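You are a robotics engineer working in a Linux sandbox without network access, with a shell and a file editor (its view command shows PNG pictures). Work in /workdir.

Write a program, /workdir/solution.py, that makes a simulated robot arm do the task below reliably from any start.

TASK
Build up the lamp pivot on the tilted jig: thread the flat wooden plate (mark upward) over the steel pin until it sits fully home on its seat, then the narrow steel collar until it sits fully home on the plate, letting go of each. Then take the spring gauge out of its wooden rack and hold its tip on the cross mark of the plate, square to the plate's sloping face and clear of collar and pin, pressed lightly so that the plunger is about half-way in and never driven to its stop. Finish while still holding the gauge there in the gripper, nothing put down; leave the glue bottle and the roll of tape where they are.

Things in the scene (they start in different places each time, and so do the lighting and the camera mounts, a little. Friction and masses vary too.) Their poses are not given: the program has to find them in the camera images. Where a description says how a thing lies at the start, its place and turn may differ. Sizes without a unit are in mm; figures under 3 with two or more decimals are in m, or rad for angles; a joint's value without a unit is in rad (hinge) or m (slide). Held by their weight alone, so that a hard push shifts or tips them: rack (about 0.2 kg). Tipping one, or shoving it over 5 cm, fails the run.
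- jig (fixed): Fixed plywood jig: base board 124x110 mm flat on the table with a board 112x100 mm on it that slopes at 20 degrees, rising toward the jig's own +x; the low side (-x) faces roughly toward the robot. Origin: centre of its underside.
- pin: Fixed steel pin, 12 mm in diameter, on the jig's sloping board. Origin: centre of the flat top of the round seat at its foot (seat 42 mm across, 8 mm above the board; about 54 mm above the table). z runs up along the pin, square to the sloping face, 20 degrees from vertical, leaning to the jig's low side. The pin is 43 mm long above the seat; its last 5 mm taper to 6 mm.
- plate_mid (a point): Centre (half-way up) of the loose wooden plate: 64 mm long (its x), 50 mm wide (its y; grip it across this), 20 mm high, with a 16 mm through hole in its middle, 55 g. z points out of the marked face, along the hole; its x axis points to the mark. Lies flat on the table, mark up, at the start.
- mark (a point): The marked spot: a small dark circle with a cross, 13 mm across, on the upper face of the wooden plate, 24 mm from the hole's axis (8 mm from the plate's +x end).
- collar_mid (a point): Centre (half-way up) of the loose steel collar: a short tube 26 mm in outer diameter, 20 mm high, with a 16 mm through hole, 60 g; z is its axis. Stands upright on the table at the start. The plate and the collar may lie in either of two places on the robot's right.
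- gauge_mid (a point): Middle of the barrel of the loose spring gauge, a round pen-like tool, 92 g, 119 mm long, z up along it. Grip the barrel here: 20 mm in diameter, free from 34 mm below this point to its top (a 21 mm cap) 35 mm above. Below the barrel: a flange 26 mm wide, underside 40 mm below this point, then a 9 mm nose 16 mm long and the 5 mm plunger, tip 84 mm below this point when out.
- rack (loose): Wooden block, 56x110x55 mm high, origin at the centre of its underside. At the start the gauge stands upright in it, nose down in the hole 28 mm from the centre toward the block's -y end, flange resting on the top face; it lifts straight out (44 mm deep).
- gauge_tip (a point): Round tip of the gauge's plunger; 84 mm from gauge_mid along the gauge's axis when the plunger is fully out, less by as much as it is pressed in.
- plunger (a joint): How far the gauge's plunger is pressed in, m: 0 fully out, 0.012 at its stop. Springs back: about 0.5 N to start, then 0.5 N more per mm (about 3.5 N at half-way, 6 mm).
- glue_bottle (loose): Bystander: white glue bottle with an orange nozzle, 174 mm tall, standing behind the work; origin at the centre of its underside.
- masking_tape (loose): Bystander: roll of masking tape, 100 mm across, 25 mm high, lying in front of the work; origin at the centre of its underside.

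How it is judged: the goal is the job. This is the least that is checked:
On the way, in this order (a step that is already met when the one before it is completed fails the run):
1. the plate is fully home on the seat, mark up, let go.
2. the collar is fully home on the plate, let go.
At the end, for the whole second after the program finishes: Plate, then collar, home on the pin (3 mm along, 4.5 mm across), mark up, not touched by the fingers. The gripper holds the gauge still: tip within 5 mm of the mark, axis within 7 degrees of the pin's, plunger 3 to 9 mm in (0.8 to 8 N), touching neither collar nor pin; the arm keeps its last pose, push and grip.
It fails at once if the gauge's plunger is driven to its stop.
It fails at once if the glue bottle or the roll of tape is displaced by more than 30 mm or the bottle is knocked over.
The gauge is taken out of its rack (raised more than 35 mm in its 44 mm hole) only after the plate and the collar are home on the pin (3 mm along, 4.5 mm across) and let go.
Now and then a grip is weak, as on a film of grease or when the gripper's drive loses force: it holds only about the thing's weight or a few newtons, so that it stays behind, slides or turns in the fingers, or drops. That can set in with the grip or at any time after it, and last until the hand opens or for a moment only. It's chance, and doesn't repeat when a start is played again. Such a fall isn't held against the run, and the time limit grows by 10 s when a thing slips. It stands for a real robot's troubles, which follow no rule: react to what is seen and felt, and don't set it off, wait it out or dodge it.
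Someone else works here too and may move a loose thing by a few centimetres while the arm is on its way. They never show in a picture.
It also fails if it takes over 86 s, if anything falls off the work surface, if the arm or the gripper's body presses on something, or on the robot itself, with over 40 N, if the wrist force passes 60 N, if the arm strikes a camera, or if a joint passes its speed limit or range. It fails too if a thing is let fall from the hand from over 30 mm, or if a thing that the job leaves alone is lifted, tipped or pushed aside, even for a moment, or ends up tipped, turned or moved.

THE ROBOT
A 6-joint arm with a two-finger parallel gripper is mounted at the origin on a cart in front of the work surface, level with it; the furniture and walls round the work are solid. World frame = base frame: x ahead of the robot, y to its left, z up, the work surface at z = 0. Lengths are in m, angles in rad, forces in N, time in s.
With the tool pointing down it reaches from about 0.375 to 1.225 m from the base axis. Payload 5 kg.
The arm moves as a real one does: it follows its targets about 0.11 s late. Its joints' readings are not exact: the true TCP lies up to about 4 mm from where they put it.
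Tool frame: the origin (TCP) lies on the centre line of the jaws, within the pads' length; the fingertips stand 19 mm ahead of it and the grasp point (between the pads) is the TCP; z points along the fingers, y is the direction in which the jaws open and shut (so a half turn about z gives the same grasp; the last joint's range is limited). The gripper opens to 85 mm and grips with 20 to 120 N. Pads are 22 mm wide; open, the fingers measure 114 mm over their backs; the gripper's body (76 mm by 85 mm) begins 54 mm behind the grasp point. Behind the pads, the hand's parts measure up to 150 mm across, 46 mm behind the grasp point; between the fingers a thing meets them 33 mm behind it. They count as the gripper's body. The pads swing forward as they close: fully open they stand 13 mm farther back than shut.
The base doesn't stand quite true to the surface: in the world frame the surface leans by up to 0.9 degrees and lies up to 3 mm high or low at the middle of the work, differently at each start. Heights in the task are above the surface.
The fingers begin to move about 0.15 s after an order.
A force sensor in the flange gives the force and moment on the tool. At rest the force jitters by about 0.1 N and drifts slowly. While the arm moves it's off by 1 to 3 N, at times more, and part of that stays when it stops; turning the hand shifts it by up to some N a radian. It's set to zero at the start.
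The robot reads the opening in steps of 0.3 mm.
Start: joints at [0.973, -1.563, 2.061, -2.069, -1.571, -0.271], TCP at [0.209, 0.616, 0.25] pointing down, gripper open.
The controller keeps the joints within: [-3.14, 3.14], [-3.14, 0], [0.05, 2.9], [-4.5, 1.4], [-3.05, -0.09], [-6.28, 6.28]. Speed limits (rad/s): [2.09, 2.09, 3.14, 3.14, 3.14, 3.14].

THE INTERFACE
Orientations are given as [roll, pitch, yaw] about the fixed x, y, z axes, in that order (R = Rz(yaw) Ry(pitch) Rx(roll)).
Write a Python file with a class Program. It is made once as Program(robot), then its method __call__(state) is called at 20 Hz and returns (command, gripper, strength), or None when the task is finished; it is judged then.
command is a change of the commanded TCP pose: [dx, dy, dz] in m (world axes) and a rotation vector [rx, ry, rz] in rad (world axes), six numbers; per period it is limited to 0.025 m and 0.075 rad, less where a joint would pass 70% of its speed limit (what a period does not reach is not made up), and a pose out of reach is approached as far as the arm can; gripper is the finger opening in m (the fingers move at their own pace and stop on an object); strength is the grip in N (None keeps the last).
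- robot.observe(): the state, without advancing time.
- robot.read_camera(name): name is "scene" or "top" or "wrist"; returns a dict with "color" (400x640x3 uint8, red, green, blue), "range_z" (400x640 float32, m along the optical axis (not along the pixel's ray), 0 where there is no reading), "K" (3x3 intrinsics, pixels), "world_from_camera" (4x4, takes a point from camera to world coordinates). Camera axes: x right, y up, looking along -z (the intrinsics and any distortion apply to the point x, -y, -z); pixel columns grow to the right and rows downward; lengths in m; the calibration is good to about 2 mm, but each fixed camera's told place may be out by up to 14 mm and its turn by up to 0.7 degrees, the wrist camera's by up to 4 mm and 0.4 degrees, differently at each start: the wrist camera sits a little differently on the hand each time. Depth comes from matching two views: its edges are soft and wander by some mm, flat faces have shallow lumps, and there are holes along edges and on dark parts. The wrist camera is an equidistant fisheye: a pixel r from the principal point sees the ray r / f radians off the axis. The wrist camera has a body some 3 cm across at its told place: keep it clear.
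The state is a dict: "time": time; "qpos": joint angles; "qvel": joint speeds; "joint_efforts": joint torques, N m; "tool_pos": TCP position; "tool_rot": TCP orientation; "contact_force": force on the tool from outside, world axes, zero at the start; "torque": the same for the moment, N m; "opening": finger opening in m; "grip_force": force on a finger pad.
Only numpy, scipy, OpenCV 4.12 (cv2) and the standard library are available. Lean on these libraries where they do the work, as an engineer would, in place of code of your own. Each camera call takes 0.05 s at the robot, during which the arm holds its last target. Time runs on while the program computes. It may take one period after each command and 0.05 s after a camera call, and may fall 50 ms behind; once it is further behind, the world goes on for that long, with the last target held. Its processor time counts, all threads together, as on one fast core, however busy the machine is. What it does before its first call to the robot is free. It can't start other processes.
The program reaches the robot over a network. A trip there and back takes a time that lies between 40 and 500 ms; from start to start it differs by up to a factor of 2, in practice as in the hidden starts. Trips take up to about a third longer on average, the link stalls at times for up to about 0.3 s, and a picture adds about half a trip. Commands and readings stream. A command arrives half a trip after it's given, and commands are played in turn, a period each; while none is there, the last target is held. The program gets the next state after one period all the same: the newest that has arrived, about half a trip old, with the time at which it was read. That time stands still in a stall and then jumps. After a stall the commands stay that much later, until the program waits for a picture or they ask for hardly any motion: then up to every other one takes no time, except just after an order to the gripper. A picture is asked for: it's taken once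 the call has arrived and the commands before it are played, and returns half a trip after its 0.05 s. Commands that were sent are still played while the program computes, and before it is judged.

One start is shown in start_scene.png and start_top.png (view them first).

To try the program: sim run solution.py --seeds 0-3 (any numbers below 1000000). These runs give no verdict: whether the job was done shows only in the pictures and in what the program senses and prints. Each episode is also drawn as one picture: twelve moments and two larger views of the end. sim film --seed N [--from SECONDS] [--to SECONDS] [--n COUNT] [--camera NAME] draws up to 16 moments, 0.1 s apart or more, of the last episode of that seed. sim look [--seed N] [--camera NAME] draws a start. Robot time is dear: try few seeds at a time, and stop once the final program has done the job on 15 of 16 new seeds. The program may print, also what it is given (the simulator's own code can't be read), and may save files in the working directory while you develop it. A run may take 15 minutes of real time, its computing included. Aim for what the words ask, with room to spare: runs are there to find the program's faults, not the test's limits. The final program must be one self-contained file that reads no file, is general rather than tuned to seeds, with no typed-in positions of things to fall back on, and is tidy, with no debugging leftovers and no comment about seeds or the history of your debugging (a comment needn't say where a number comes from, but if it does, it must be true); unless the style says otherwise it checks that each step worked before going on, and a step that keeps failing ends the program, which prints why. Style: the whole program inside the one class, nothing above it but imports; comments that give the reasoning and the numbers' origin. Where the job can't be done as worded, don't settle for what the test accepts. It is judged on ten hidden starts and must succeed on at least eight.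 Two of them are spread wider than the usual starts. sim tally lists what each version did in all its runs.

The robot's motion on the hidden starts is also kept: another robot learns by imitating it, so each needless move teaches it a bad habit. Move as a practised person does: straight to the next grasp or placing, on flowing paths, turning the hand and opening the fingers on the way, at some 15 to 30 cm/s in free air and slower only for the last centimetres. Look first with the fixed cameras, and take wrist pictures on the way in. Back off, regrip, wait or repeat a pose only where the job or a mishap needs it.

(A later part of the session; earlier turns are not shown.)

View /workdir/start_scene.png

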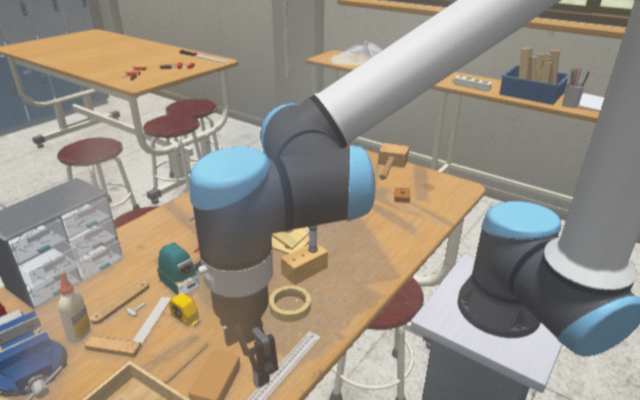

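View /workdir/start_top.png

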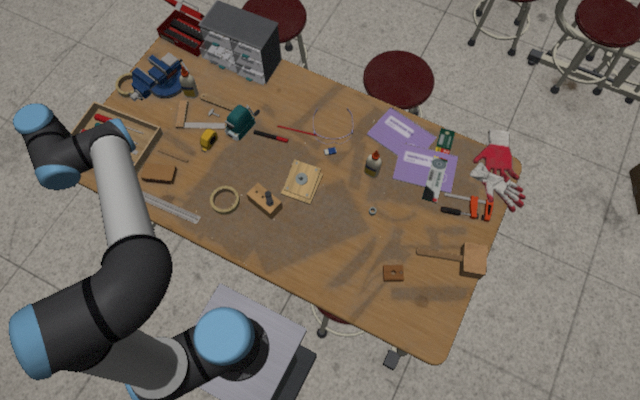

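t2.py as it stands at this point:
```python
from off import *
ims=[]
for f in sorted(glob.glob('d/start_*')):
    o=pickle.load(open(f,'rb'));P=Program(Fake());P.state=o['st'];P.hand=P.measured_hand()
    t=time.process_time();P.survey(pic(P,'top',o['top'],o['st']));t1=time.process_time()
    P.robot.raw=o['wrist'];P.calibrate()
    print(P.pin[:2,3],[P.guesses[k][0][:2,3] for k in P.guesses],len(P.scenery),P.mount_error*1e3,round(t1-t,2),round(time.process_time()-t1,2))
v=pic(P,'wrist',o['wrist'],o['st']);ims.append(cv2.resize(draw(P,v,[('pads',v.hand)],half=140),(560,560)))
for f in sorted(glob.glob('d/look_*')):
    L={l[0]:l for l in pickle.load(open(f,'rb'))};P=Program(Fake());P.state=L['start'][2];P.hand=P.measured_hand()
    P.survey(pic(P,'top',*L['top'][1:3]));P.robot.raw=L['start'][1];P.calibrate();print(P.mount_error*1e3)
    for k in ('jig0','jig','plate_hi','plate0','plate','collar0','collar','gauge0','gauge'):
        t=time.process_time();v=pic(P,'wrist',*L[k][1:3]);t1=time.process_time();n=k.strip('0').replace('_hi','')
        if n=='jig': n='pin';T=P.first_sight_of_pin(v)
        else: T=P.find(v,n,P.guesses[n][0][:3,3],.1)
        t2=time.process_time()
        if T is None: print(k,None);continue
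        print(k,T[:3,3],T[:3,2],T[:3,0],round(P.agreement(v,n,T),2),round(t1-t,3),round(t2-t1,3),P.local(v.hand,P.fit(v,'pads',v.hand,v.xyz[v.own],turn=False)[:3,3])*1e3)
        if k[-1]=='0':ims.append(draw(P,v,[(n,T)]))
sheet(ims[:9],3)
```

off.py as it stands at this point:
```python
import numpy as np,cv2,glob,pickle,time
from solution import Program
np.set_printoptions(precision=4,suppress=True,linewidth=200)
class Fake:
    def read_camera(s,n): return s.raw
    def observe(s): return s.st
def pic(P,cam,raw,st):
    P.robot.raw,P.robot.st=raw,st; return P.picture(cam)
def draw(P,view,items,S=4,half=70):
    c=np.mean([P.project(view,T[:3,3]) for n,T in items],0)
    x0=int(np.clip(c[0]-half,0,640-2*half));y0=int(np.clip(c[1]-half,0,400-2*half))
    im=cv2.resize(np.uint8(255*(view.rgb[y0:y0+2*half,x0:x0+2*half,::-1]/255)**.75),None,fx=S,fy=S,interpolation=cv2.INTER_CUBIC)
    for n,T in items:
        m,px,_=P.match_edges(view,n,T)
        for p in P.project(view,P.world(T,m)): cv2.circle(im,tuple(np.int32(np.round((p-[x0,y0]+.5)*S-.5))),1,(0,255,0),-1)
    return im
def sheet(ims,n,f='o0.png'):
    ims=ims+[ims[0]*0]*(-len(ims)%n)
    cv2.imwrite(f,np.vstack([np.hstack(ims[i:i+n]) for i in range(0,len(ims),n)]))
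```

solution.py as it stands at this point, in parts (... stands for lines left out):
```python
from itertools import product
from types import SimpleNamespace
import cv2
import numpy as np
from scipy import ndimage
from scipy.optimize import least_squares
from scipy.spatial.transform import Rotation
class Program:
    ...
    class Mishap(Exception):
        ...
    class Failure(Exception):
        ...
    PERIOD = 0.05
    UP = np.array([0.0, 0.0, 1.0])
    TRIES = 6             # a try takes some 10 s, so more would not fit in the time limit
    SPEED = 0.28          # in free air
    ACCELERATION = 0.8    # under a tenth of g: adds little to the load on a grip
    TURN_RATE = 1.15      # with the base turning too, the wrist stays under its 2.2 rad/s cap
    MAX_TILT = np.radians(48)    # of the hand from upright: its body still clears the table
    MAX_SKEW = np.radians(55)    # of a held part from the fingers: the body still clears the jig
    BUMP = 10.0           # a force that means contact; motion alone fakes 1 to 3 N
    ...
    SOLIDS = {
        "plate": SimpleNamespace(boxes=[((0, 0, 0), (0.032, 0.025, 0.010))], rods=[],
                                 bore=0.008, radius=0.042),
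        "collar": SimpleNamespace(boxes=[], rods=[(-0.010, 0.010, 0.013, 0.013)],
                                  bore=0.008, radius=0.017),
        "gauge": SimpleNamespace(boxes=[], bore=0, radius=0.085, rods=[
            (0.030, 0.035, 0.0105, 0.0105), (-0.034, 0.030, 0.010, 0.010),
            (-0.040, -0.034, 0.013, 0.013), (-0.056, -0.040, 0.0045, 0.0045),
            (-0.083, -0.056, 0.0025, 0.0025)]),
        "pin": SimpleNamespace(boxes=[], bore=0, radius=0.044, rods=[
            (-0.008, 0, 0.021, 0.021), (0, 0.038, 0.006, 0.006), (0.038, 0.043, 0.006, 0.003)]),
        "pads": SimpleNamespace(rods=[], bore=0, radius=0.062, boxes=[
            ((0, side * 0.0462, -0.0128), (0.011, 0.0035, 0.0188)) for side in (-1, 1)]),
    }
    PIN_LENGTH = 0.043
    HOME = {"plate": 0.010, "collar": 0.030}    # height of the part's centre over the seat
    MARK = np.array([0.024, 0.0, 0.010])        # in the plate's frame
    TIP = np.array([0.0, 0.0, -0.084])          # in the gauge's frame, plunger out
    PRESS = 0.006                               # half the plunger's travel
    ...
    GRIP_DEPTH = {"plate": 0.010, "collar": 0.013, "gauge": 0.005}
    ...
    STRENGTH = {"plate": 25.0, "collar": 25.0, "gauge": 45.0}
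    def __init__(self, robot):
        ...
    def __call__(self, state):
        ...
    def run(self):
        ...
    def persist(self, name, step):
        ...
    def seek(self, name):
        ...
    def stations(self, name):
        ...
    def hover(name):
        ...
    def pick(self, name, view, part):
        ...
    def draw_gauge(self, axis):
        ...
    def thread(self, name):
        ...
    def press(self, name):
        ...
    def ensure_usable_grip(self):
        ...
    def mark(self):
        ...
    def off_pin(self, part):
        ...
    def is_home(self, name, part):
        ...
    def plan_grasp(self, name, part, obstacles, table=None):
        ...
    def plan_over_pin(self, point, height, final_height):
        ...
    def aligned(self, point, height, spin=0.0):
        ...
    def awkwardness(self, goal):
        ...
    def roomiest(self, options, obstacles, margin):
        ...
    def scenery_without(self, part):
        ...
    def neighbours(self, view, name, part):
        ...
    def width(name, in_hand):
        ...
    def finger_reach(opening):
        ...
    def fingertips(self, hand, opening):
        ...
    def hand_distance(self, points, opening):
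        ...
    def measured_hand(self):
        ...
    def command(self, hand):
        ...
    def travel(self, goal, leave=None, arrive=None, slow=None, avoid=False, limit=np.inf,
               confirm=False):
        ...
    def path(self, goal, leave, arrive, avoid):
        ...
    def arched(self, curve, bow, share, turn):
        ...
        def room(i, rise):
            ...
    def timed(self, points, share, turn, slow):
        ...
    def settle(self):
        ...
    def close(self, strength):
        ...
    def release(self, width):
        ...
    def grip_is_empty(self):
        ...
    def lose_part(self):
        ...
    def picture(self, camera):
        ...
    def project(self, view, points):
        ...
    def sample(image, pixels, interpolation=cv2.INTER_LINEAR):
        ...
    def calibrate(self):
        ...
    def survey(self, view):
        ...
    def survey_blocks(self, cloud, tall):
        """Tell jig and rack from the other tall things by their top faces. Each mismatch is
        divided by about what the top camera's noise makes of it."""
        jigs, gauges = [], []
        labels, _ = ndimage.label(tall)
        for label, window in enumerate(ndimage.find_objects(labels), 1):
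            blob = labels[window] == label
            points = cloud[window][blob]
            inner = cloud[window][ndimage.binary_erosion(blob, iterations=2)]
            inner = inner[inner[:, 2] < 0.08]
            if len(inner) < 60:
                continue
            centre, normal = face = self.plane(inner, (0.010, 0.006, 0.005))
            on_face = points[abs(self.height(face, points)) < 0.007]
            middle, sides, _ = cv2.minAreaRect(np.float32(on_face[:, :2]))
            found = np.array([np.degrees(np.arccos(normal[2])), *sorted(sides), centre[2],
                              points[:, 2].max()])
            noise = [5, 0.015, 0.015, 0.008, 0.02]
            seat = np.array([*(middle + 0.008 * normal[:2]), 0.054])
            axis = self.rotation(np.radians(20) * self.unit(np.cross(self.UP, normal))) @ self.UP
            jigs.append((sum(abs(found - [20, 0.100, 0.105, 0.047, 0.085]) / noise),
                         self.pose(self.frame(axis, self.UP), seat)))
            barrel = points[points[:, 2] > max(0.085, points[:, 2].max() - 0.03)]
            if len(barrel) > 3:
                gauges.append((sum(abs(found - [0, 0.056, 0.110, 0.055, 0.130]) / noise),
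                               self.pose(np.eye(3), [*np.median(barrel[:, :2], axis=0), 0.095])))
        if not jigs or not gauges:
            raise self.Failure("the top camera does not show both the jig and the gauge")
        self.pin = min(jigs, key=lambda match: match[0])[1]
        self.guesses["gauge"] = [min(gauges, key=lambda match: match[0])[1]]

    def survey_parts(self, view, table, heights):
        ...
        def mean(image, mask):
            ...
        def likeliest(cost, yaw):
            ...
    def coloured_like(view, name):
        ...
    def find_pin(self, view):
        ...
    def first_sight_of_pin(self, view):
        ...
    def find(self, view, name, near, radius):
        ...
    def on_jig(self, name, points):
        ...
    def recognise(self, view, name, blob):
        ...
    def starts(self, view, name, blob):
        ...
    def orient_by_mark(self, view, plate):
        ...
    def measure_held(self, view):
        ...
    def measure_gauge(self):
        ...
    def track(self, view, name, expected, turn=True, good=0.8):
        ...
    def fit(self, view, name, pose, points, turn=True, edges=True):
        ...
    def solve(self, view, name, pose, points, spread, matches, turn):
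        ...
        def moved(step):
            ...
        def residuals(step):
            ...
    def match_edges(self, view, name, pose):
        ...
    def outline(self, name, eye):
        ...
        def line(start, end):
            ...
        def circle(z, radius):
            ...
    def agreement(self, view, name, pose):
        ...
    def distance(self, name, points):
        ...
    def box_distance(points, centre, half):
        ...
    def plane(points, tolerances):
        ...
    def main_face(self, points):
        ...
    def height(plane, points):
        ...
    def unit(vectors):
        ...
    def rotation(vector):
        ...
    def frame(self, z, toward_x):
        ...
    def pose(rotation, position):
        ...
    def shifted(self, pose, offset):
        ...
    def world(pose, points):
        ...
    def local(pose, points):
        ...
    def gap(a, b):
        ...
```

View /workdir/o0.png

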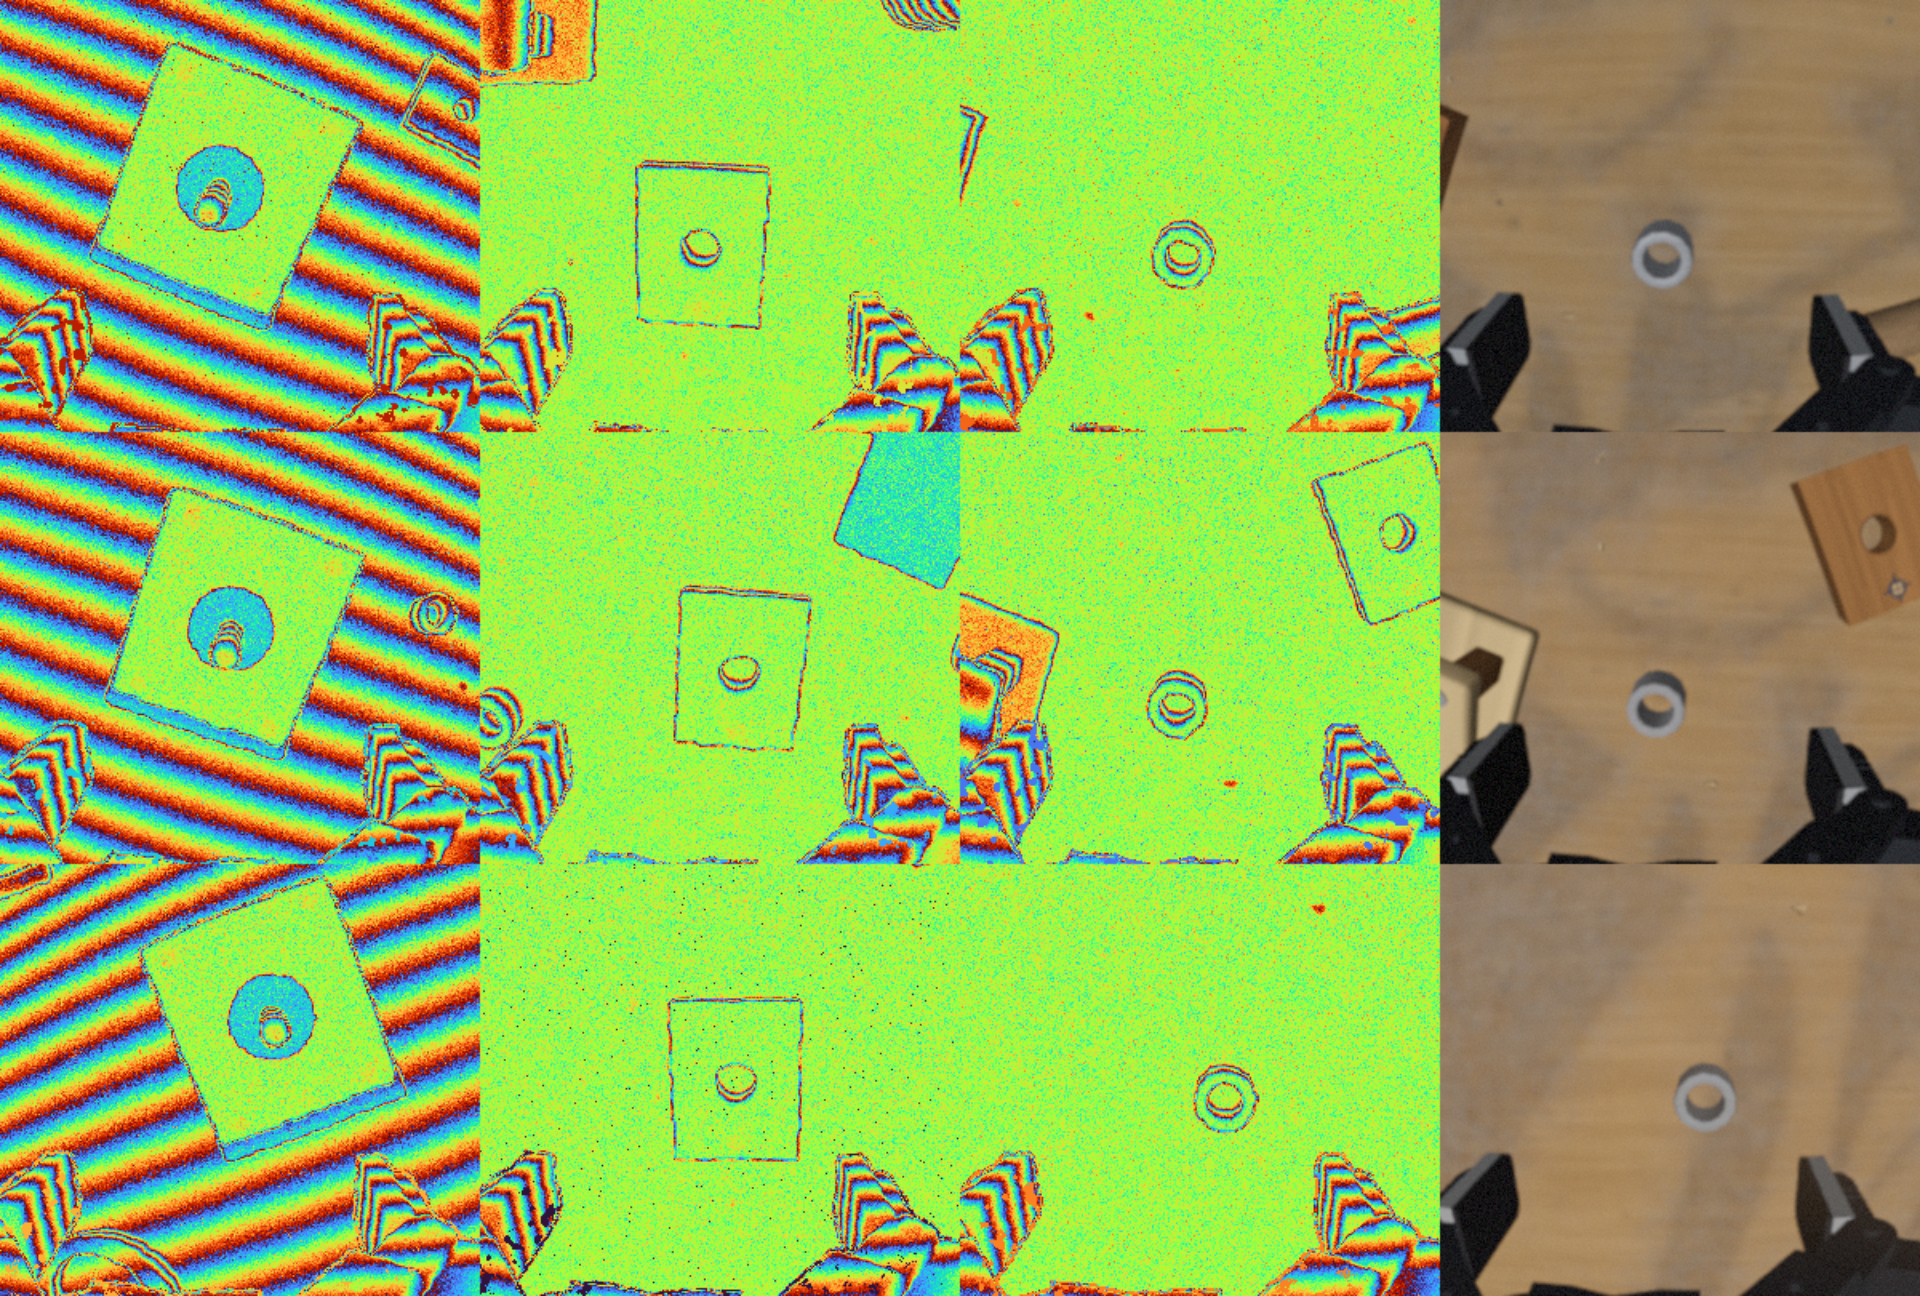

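```bash
cd /workdir; python3 - <<'E'
s=open('solution.py').read()
s=s.replace("""            middle, sides, _ = cv2""","""            if len(on_face) < 60:
                continue
            middle, sides, _ = cv2""")
open('solution.py','w').write(s)
E
export OMP_NUM_THREADS=1 OPENBLAS_NUM_THREADS=1; python3 t2.py
```

```text
Traceback (most recent call last):
  File "/workdir/t2.py", line 5, in <module>
    t=time.process_time();P.survey(pic(P,'top',o['top'],o['st']));t1=time.process_time()
                          ~~~~~~~~^^^^^^^^^^^^^^^^^^^^^^^^^^^^^^^
  File "/workdir/solution.py", line 689, in survey
    self.survey_blocks(cloud, tall)
    ~~~~~~~~~~~~~~~~~~^^^^^^^^^^^^^
  File "/workdir/solution.py", line 708, in survey_blocks
    middle, sides, _ = cv2.minAreaRect(np.float32(on_face[:, :2]))
                       ~~~~~~~~~~~~~~~^^^^^^^^^^^^^^^^^^^^^^^^^^^^
cv2.error: OpenCV(4.12.0) /io/opencv/modules/imgproc/src/convhull.cpp:143: error: (-215:Assertion failed) total >= 0 && (depth == CV_32F || depth == CV_32S) in function 'convexHull'
```

```bash
cd /workdir; sed -i 's/cv2.minAreaRect(np.float32(on_face\[:, :2\]))/cv2.minAreaRect(on_face[:, :2].astype(np.float32))/' solution.py
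export OMP_NUM_THREADS=1 OPENBLAS_NUM_THREADS=1; python3 t2.py
```

```text
[0.5797 0.0728] [array([0.5023, 0.3081]), array([ 0.6325, -0.2022]), array([ 0.4375, -0.1772])] 2715 [0. 0. 0.] 0.24 0.04
[ 0.5464 -0.0626] [array([0.493 , 0.3179]), array([ 0.6025, -0.2626]), array([ 0.425 , -0.3526])] 2806 [ 0.9805  0.1518 -5.0871] 0.15 0.03
[ 0.568  -0.0044] [array([0.5407, 0.2029]), array([ 0.6175, -0.1544]), array([ 0.5675, -0.2869])] 2706 [-1.269   1.304  -7.0521] 0.21 0.03
[ 0.5699 -0.0801] [array([0.5868, 0.2653]), array([ 0.6475, -0.2876]), array([ 0.5825, -0.2076])] 2643 [-1.8539  0.4711 -5.7731] 0.2 0.03
[0.5618 0.0114] [array([0.5753, 0.2579]), array([ 0.64  , -0.2811]), array([ 0.4125, -0.1961])] 2696 [ 0.8314 -1.023  -2.5842] 0.2 0.03
[0.6009 0.0117] [array([0.4917, 0.3485]), array([ 0.63  , -0.1983]), array([ 0.42  , -0.2933])] 2730 [ 1.8114 -0.0889 -4.4569] 0.21 0.03
[ 0.6737 -0.0461] [array([0.516 , 0.3206]), array([ 0.485 , -0.1336]), array([ 0.5025, -0.2686])] 2686 [ 0.839   1.2185 -4.1274] 0.22 0.03
[ 0.6217 -0.0236] [array([0.5395, 0.1355]), array([ 0.5   , -0.2661]), array([ 0.4925, -0.1636])] 2694 [ 3.6295  0.587  -4.4634] 0.21 0.03
[-1.3376  1.4065 -5.5525]
jig0 [0.5565 0.0038 0.051 ] [-0.3094  0.1086  0.9447] [ 0.8914 -0.313   0.3279] 0.98 0.004 0.025 [ 0.2922  0.124  -5.6485]
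jig [0.5567 0.0038 0.0512] [-0.3096  0.1095  0.9445] [ 0.8904 -0.315   0.3284] 0.98 0.005 0.025 [ 0.1824 -0.0746 -4.3484]
plate_hi [ 0.6118 -0.1475  0.0074] [ 0.016  -0.0052  0.9999] [-0.3935 -0.9193  0.0015] 1.0 0.005 0.029 [ 0.357   0.0072 -5.1049]
plate0 [ 0.6124 -0.1483  0.0074] [ 0.0172 -0.0104  0.9998] [-0.397  -0.9178 -0.0027] 0.99 0.005 0.031 [ 0.301   0.0103 -4.2426]
plate [ 0.6127 -0.1484  0.0075] [ 0.0136 -0.0109  0.9998] [-0.3955 -0.9185 -0.0047] 0.99 0.006 0.033 [ 0.3699  0.0106 -4.8229]
collar0 [ 0.5639 -0.2782  0.0063] [ 0.0047 -0.0211  0.9998] [ 0.8424 -0.5387 -0.0154] 0.96 0.005 0.028 [ 0.3778  0.1861 -7.2971]
collar [ 0.5639 -0.2782  0.0063] [ 0.0042 -0.0211  0.9998] [ 1.     -0.0074 -0.0044] 0.96 0.005 0.028 [ 0.3803  0.1936 -5.235 ]
gauge0 [0.5304 0.212  0.0954] [ 0.0228 -0.0142  0.9996] [ 0.9025 -0.4298 -0.0267] 0.94 0.005 0.039 [ 0.5304  0.1455 -4.096 ]
gauge [0.5303 0.212  0.0956] [ 0.0202 -0.0141  0.9997] [ 0.9059 -0.4229 -0.0243] 0.94 0.005 0.04 [ 0.2507  0.1009 -5.2902]
[-1.8994  0.2995 -6.1339]
jig0 [ 0.5595 -0.0799  0.0454] [-0.3224  0.0953  0.9418] [ 0.9032 -0.267   0.3362] 0.95 0.005 0.025 [ 0.1533  0.2361 -5.036 ]
jig [ 0.5596 -0.0797  0.0454] [-0.322   0.0942  0.942 ] [ 0.9041 -0.2646  0.3355] 0.95 0.005 0.025 [ 0.4193  0.3755 -6.7034]
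plate_hi [ 0.655  -0.2955  0.0005] [ 0.0026 -0.0165  0.9999] [-0.9047 -0.4261 -0.0047] 1.0 0.004 0.029 [ 0.2338  0.1765 -6.4405]
plate0 [ 0.6551 -0.2955  0.0004] [ 0.0055 -0.0122  0.9999] [-0.9063 -0.4225 -0.0002] 1.0 0.005 0.029 [ 0.1543  0.2494 -6.2944]
plate [ 0.655  -0.2957  0.0005] [ 0.0024 -0.0122  0.9999] [-0.9056 -0.4241 -0.003 ] 1.0 0.005 0.03 [ 0.3895  0.3326 -6.6577]
collar0 [ 0.5727 -0.2058  0.0012] [ 0.0009 -0.0136  0.9999] [ 0.8705 -0.4921 -0.0075] 0.89 0.005 0.134 [ 0.1328  0.2213 -4.886 ]
collar [ 0.5729 -0.2062  0.0011] [ 0.0009 -0.0141  0.9999] [ 0.9162 -0.4008 -0.0064] 0.9 0.005 0.13 [ 0.3817  0.2622 -2.9769]
gauge0 [0.5768 0.2707 0.0911] [ 0.0082 -0.0098  0.9999] [ 0.8684 -0.4957 -0.012 ] 0.92 0.005 0.041 [ 0.2801  0.2053 -5.4856]
gauge [0.5768 0.2707 0.0912] [ 0.0105 -0.0099  0.9999] [ 0.8763 -0.4816 -0.014 ] 0.94 0.005 0.04 [ 0.2633  0.2752 -5.0147]
[-0.4775 -2.5251 -7.2334]
jig0 [0.5855 0.0578 0.0464] [-0.3008 -0.1275  0.9451] [0.8702 0.3689 0.3267] 0.94 0.005 0.026 [ 0.2296  0.1755 -5.9703]
jig [0.5856 0.0579 0.0464] [-0.3009 -0.1274  0.9451] [0.8704 0.3684 0.3267] 0.94 0.005 0.024 [ 0.3707  0.2403 -6.7871]
plate_hi [ 0.6437 -0.2128  0.0032] [ 0.0234 -0.014   0.9996] [-0.9848  0.172   0.0255] 1.0 0.004 0.026 [ 0.1355  0.0904 -6.3537]
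plate0 [ 0.6438 -0.2134  0.0029] [ 0.023  -0.0054  0.9997] [-0.9857  0.1667  0.0236] 1.0 0.005 0.031 [ 0.1448  0.273  -5.387 ]
plate [ 0.6439 -0.2135  0.0029] [ 0.0189 -0.0083  0.9998] [-0.9852  0.1702  0.02  ] 1.0 0.005 0.029 [ 0.3508  0.213  -6.9134]
collar0 [ 0.4474 -0.1915  0.0052] [ 0.0177 -0.008   0.9998] [ 0.8571 -0.5148 -0.0193] 0.9 0.005 0.134 [ 0.3732  0.4592 -7.5557]
collar [ 0.4475 -0.1916  0.0053] [ 0.0172 -0.0074  0.9998] [ 0.8504 -0.5258 -0.0185] 0.89 0.005 0.139 [ 0.2985  0.2063 -6.904 ]
gauge0 [0.5113 0.2943 0.0892] [0.0297 0.0013 0.9996] [ 0.9994  0.0172 -0.0297] 0.9 0.005 0.176 [ 0.3332  0.2191 -5.0204]
gauge [0.5114 0.2943 0.0892] [ 0.0236 -0.0019  0.9997] [ 0.8704 -0.4919 -0.0215] 0.89 0.005 0.185 [ 0.0952  0.0221 -5.5297]
```

View /workdir/o0.png

```bash
cd /workdir; cat > t3.py <<'E'
from off import *
ims=[]
for f in sorted(glob.glob('d/start_*')):
    o=pickle.load(open(f,'rb'));P=Program(Fake());P.state=o['st'];P.hand=P.measured_hand()
    v=pic(P,'wrist',o['wrist'],o['st']);q=P.local(v.hand,v.xyz[(v.own|v.solid)&(v.depth<.17)])
    q=q[(q[:,2]>-.02)&(q[:,2]<.02)]
    T=P.fit(v,'pads',v.hand,P.world(v.hand,q),turn=False)
    print(P.local(v.hand,T[:3,3])*1e3,[np.percentile(q[q[:,1]*s>0],[3,50,99],axis=0).T.ravel().round(4)*1e3 for s in(1,-1)])
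    im=draw(P,v,[('pads',T)],S=6,half=150);ims.append(im[700:1350])
sheet(ims[:3],1,'o1.png')
E
python3 t3.py
```

View /workdir/o1.png

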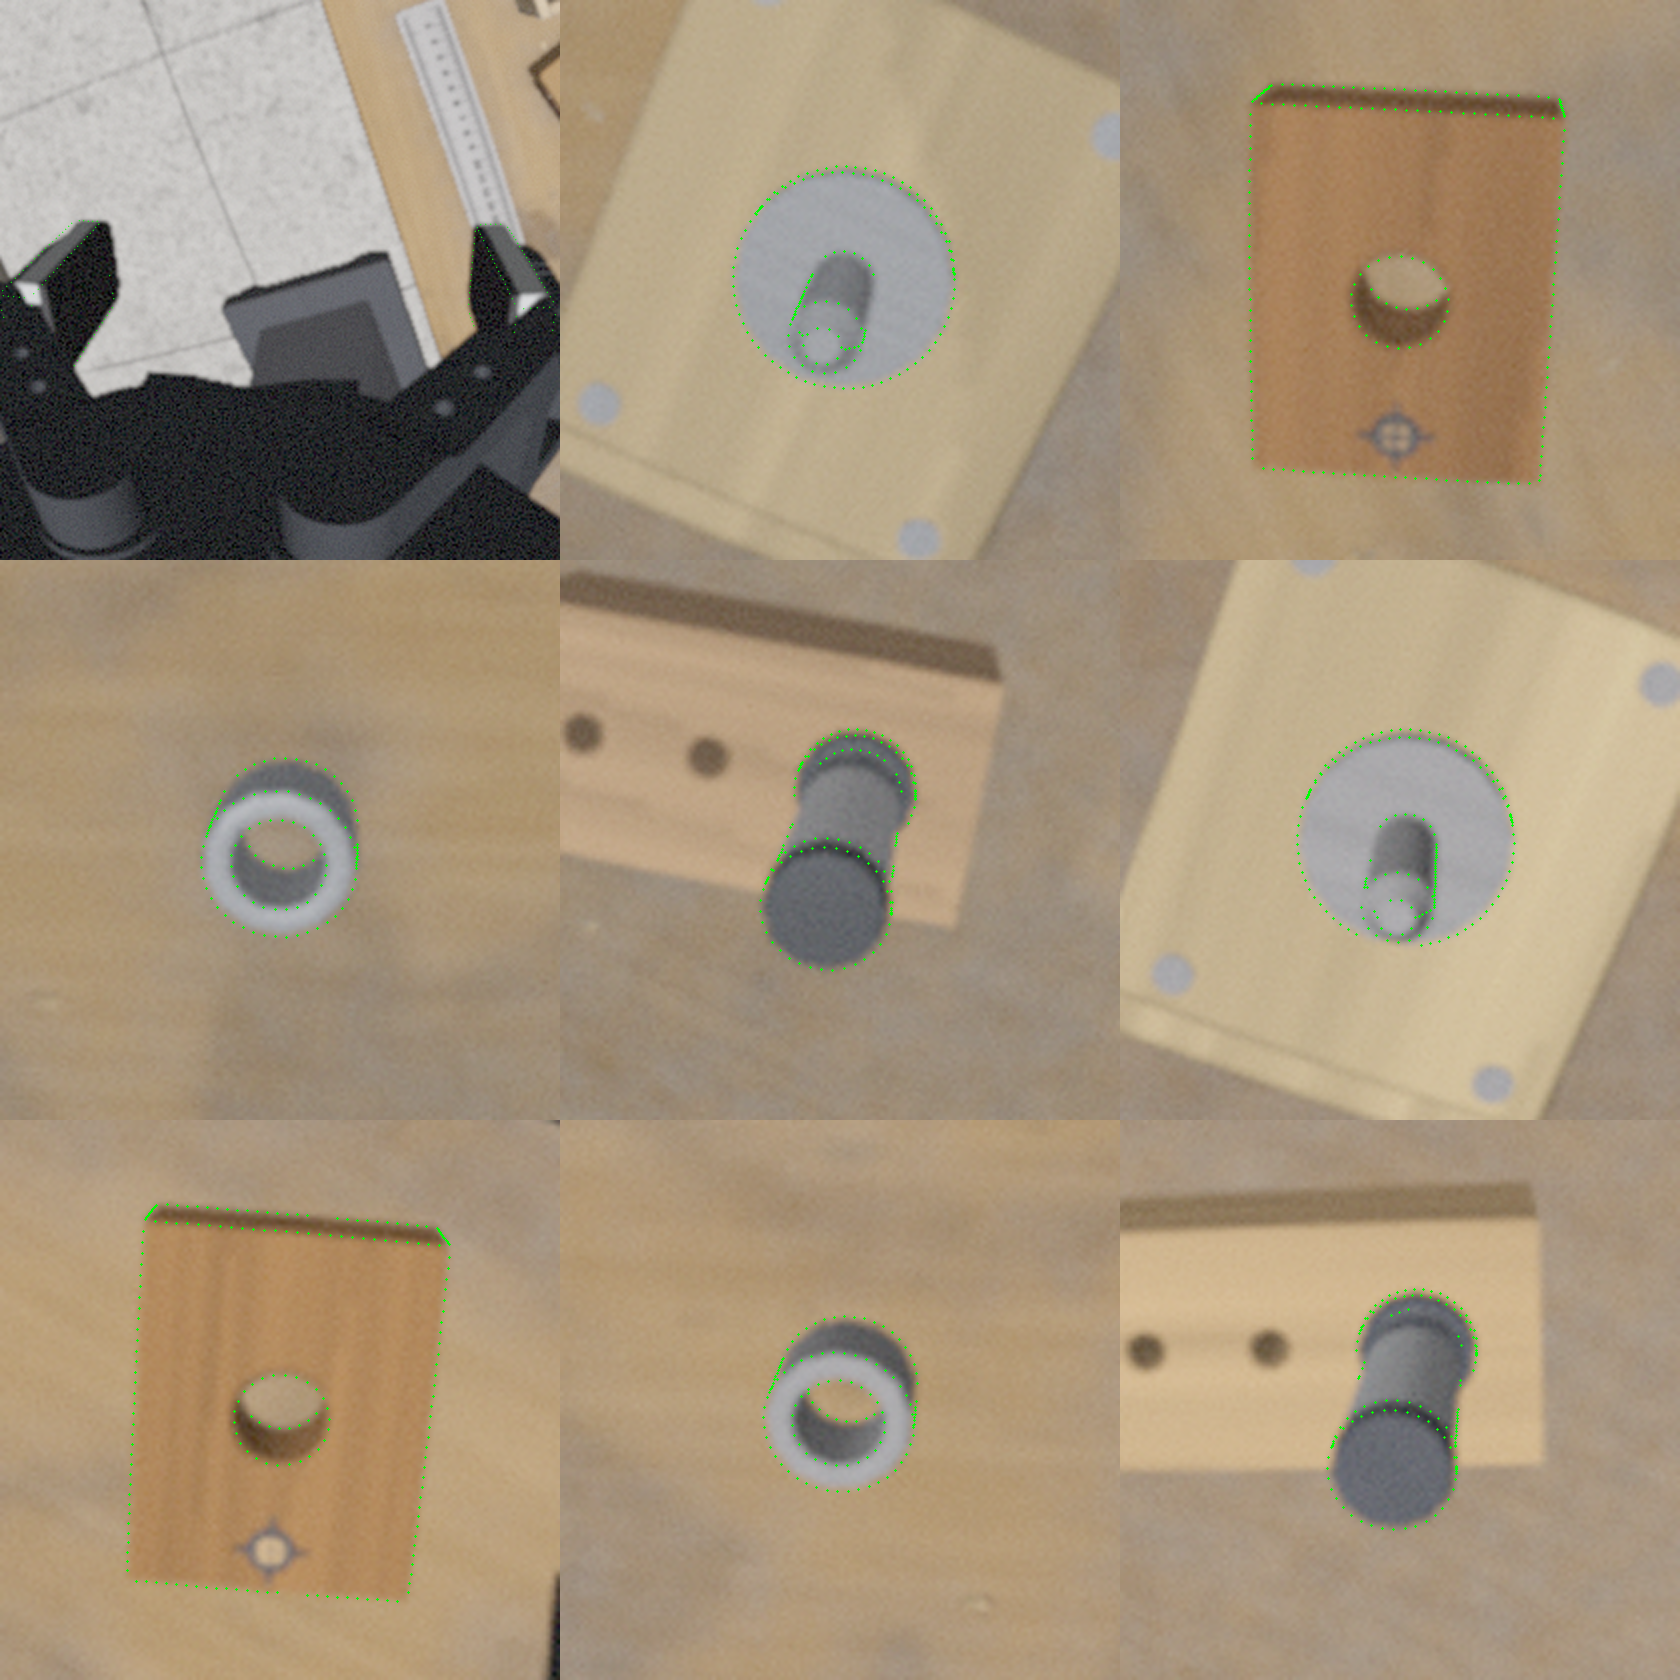

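```text
[-0.5299 -2.5422 -1.9143] [array([ -5.1,   9.2,  10.9,  39.7,  42.1,  53. , -19.7, -13.5,   2.1]), array([ -8.5,   4.7,  10.5, -49.6, -45.3, -44.4, -19.4, -12.3,   1.9])]
[ 1.0778  0.1579 -2.6191] [array([ -8.2,   8.6,  12.2,  42.7,  43.5,  55.1, -19.3, -10.9,   2.6]), array([ -8. ,   4.8,  12.1, -47.3, -42.8, -41.9, -19.4, -11.2,   1.4])]
[-1.1599  1.4099 -1.829 ] [array([ -7.2,   6.6,  10.1,  43.9,  45.5,  57.1, -19.6, -11.7,   1.4]), array([ -9.9,   1.7,   9.6, -46.3, -41.5, -40.6, -19.4, -11. ,   1.3])]
[-1.9245  0.5572 -1.6458] [array([ -8.7,   6.7,   9.1,  43. ,  45.3,  55.8, -19.4, -11.1,   2.2]), array([-10.8,   2.5,   9.2, -47.1, -42.2, -41.3, -19.4,  -9.3,   3. ])]
[ 0.7933 -1.0677 -1.5384] [array([ -5.5,  11. ,  12.2,  41.5,  43.2,  53.7, -19.5, -11.3,   2.6]), array([ -8.7,   4.8,  11.6, -48.6, -44.1, -43.1, -19.5,  -9.8,   1.7])]
[1.621  0.0411 0.6972] [array([ -0.9,  11. ,  13.2,  42.5,  44.3,  55.2, -19.6, -11. ,   3.6]), array([ -7.6,   4.7,  12.6, -47.1, -42.8, -41.9, -19.4,  -8.5,   5.7])]
[ 0.9133  1.2605 -2.6999] [array([ -7.1,   7.5,  12. ,  43.7,  44.4,  56.5, -19.7, -13.2,  -1.8]), array([ -7.9,   4.5,  11.8, -45.9, -41.7, -40.8, -19.5, -11.5,  -0.2])]
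[ 3.6993  0.8303 -0.8376] [array([ -0.7,  13.3,  14.6,  43.6,  45. ,  56.2, -18.9,  -8.5,   4.2]), array([ -5.2,   7.1,  14.7, -46.5, -42. , -41.2, -19.4,  -9. ,   4.4])]
```

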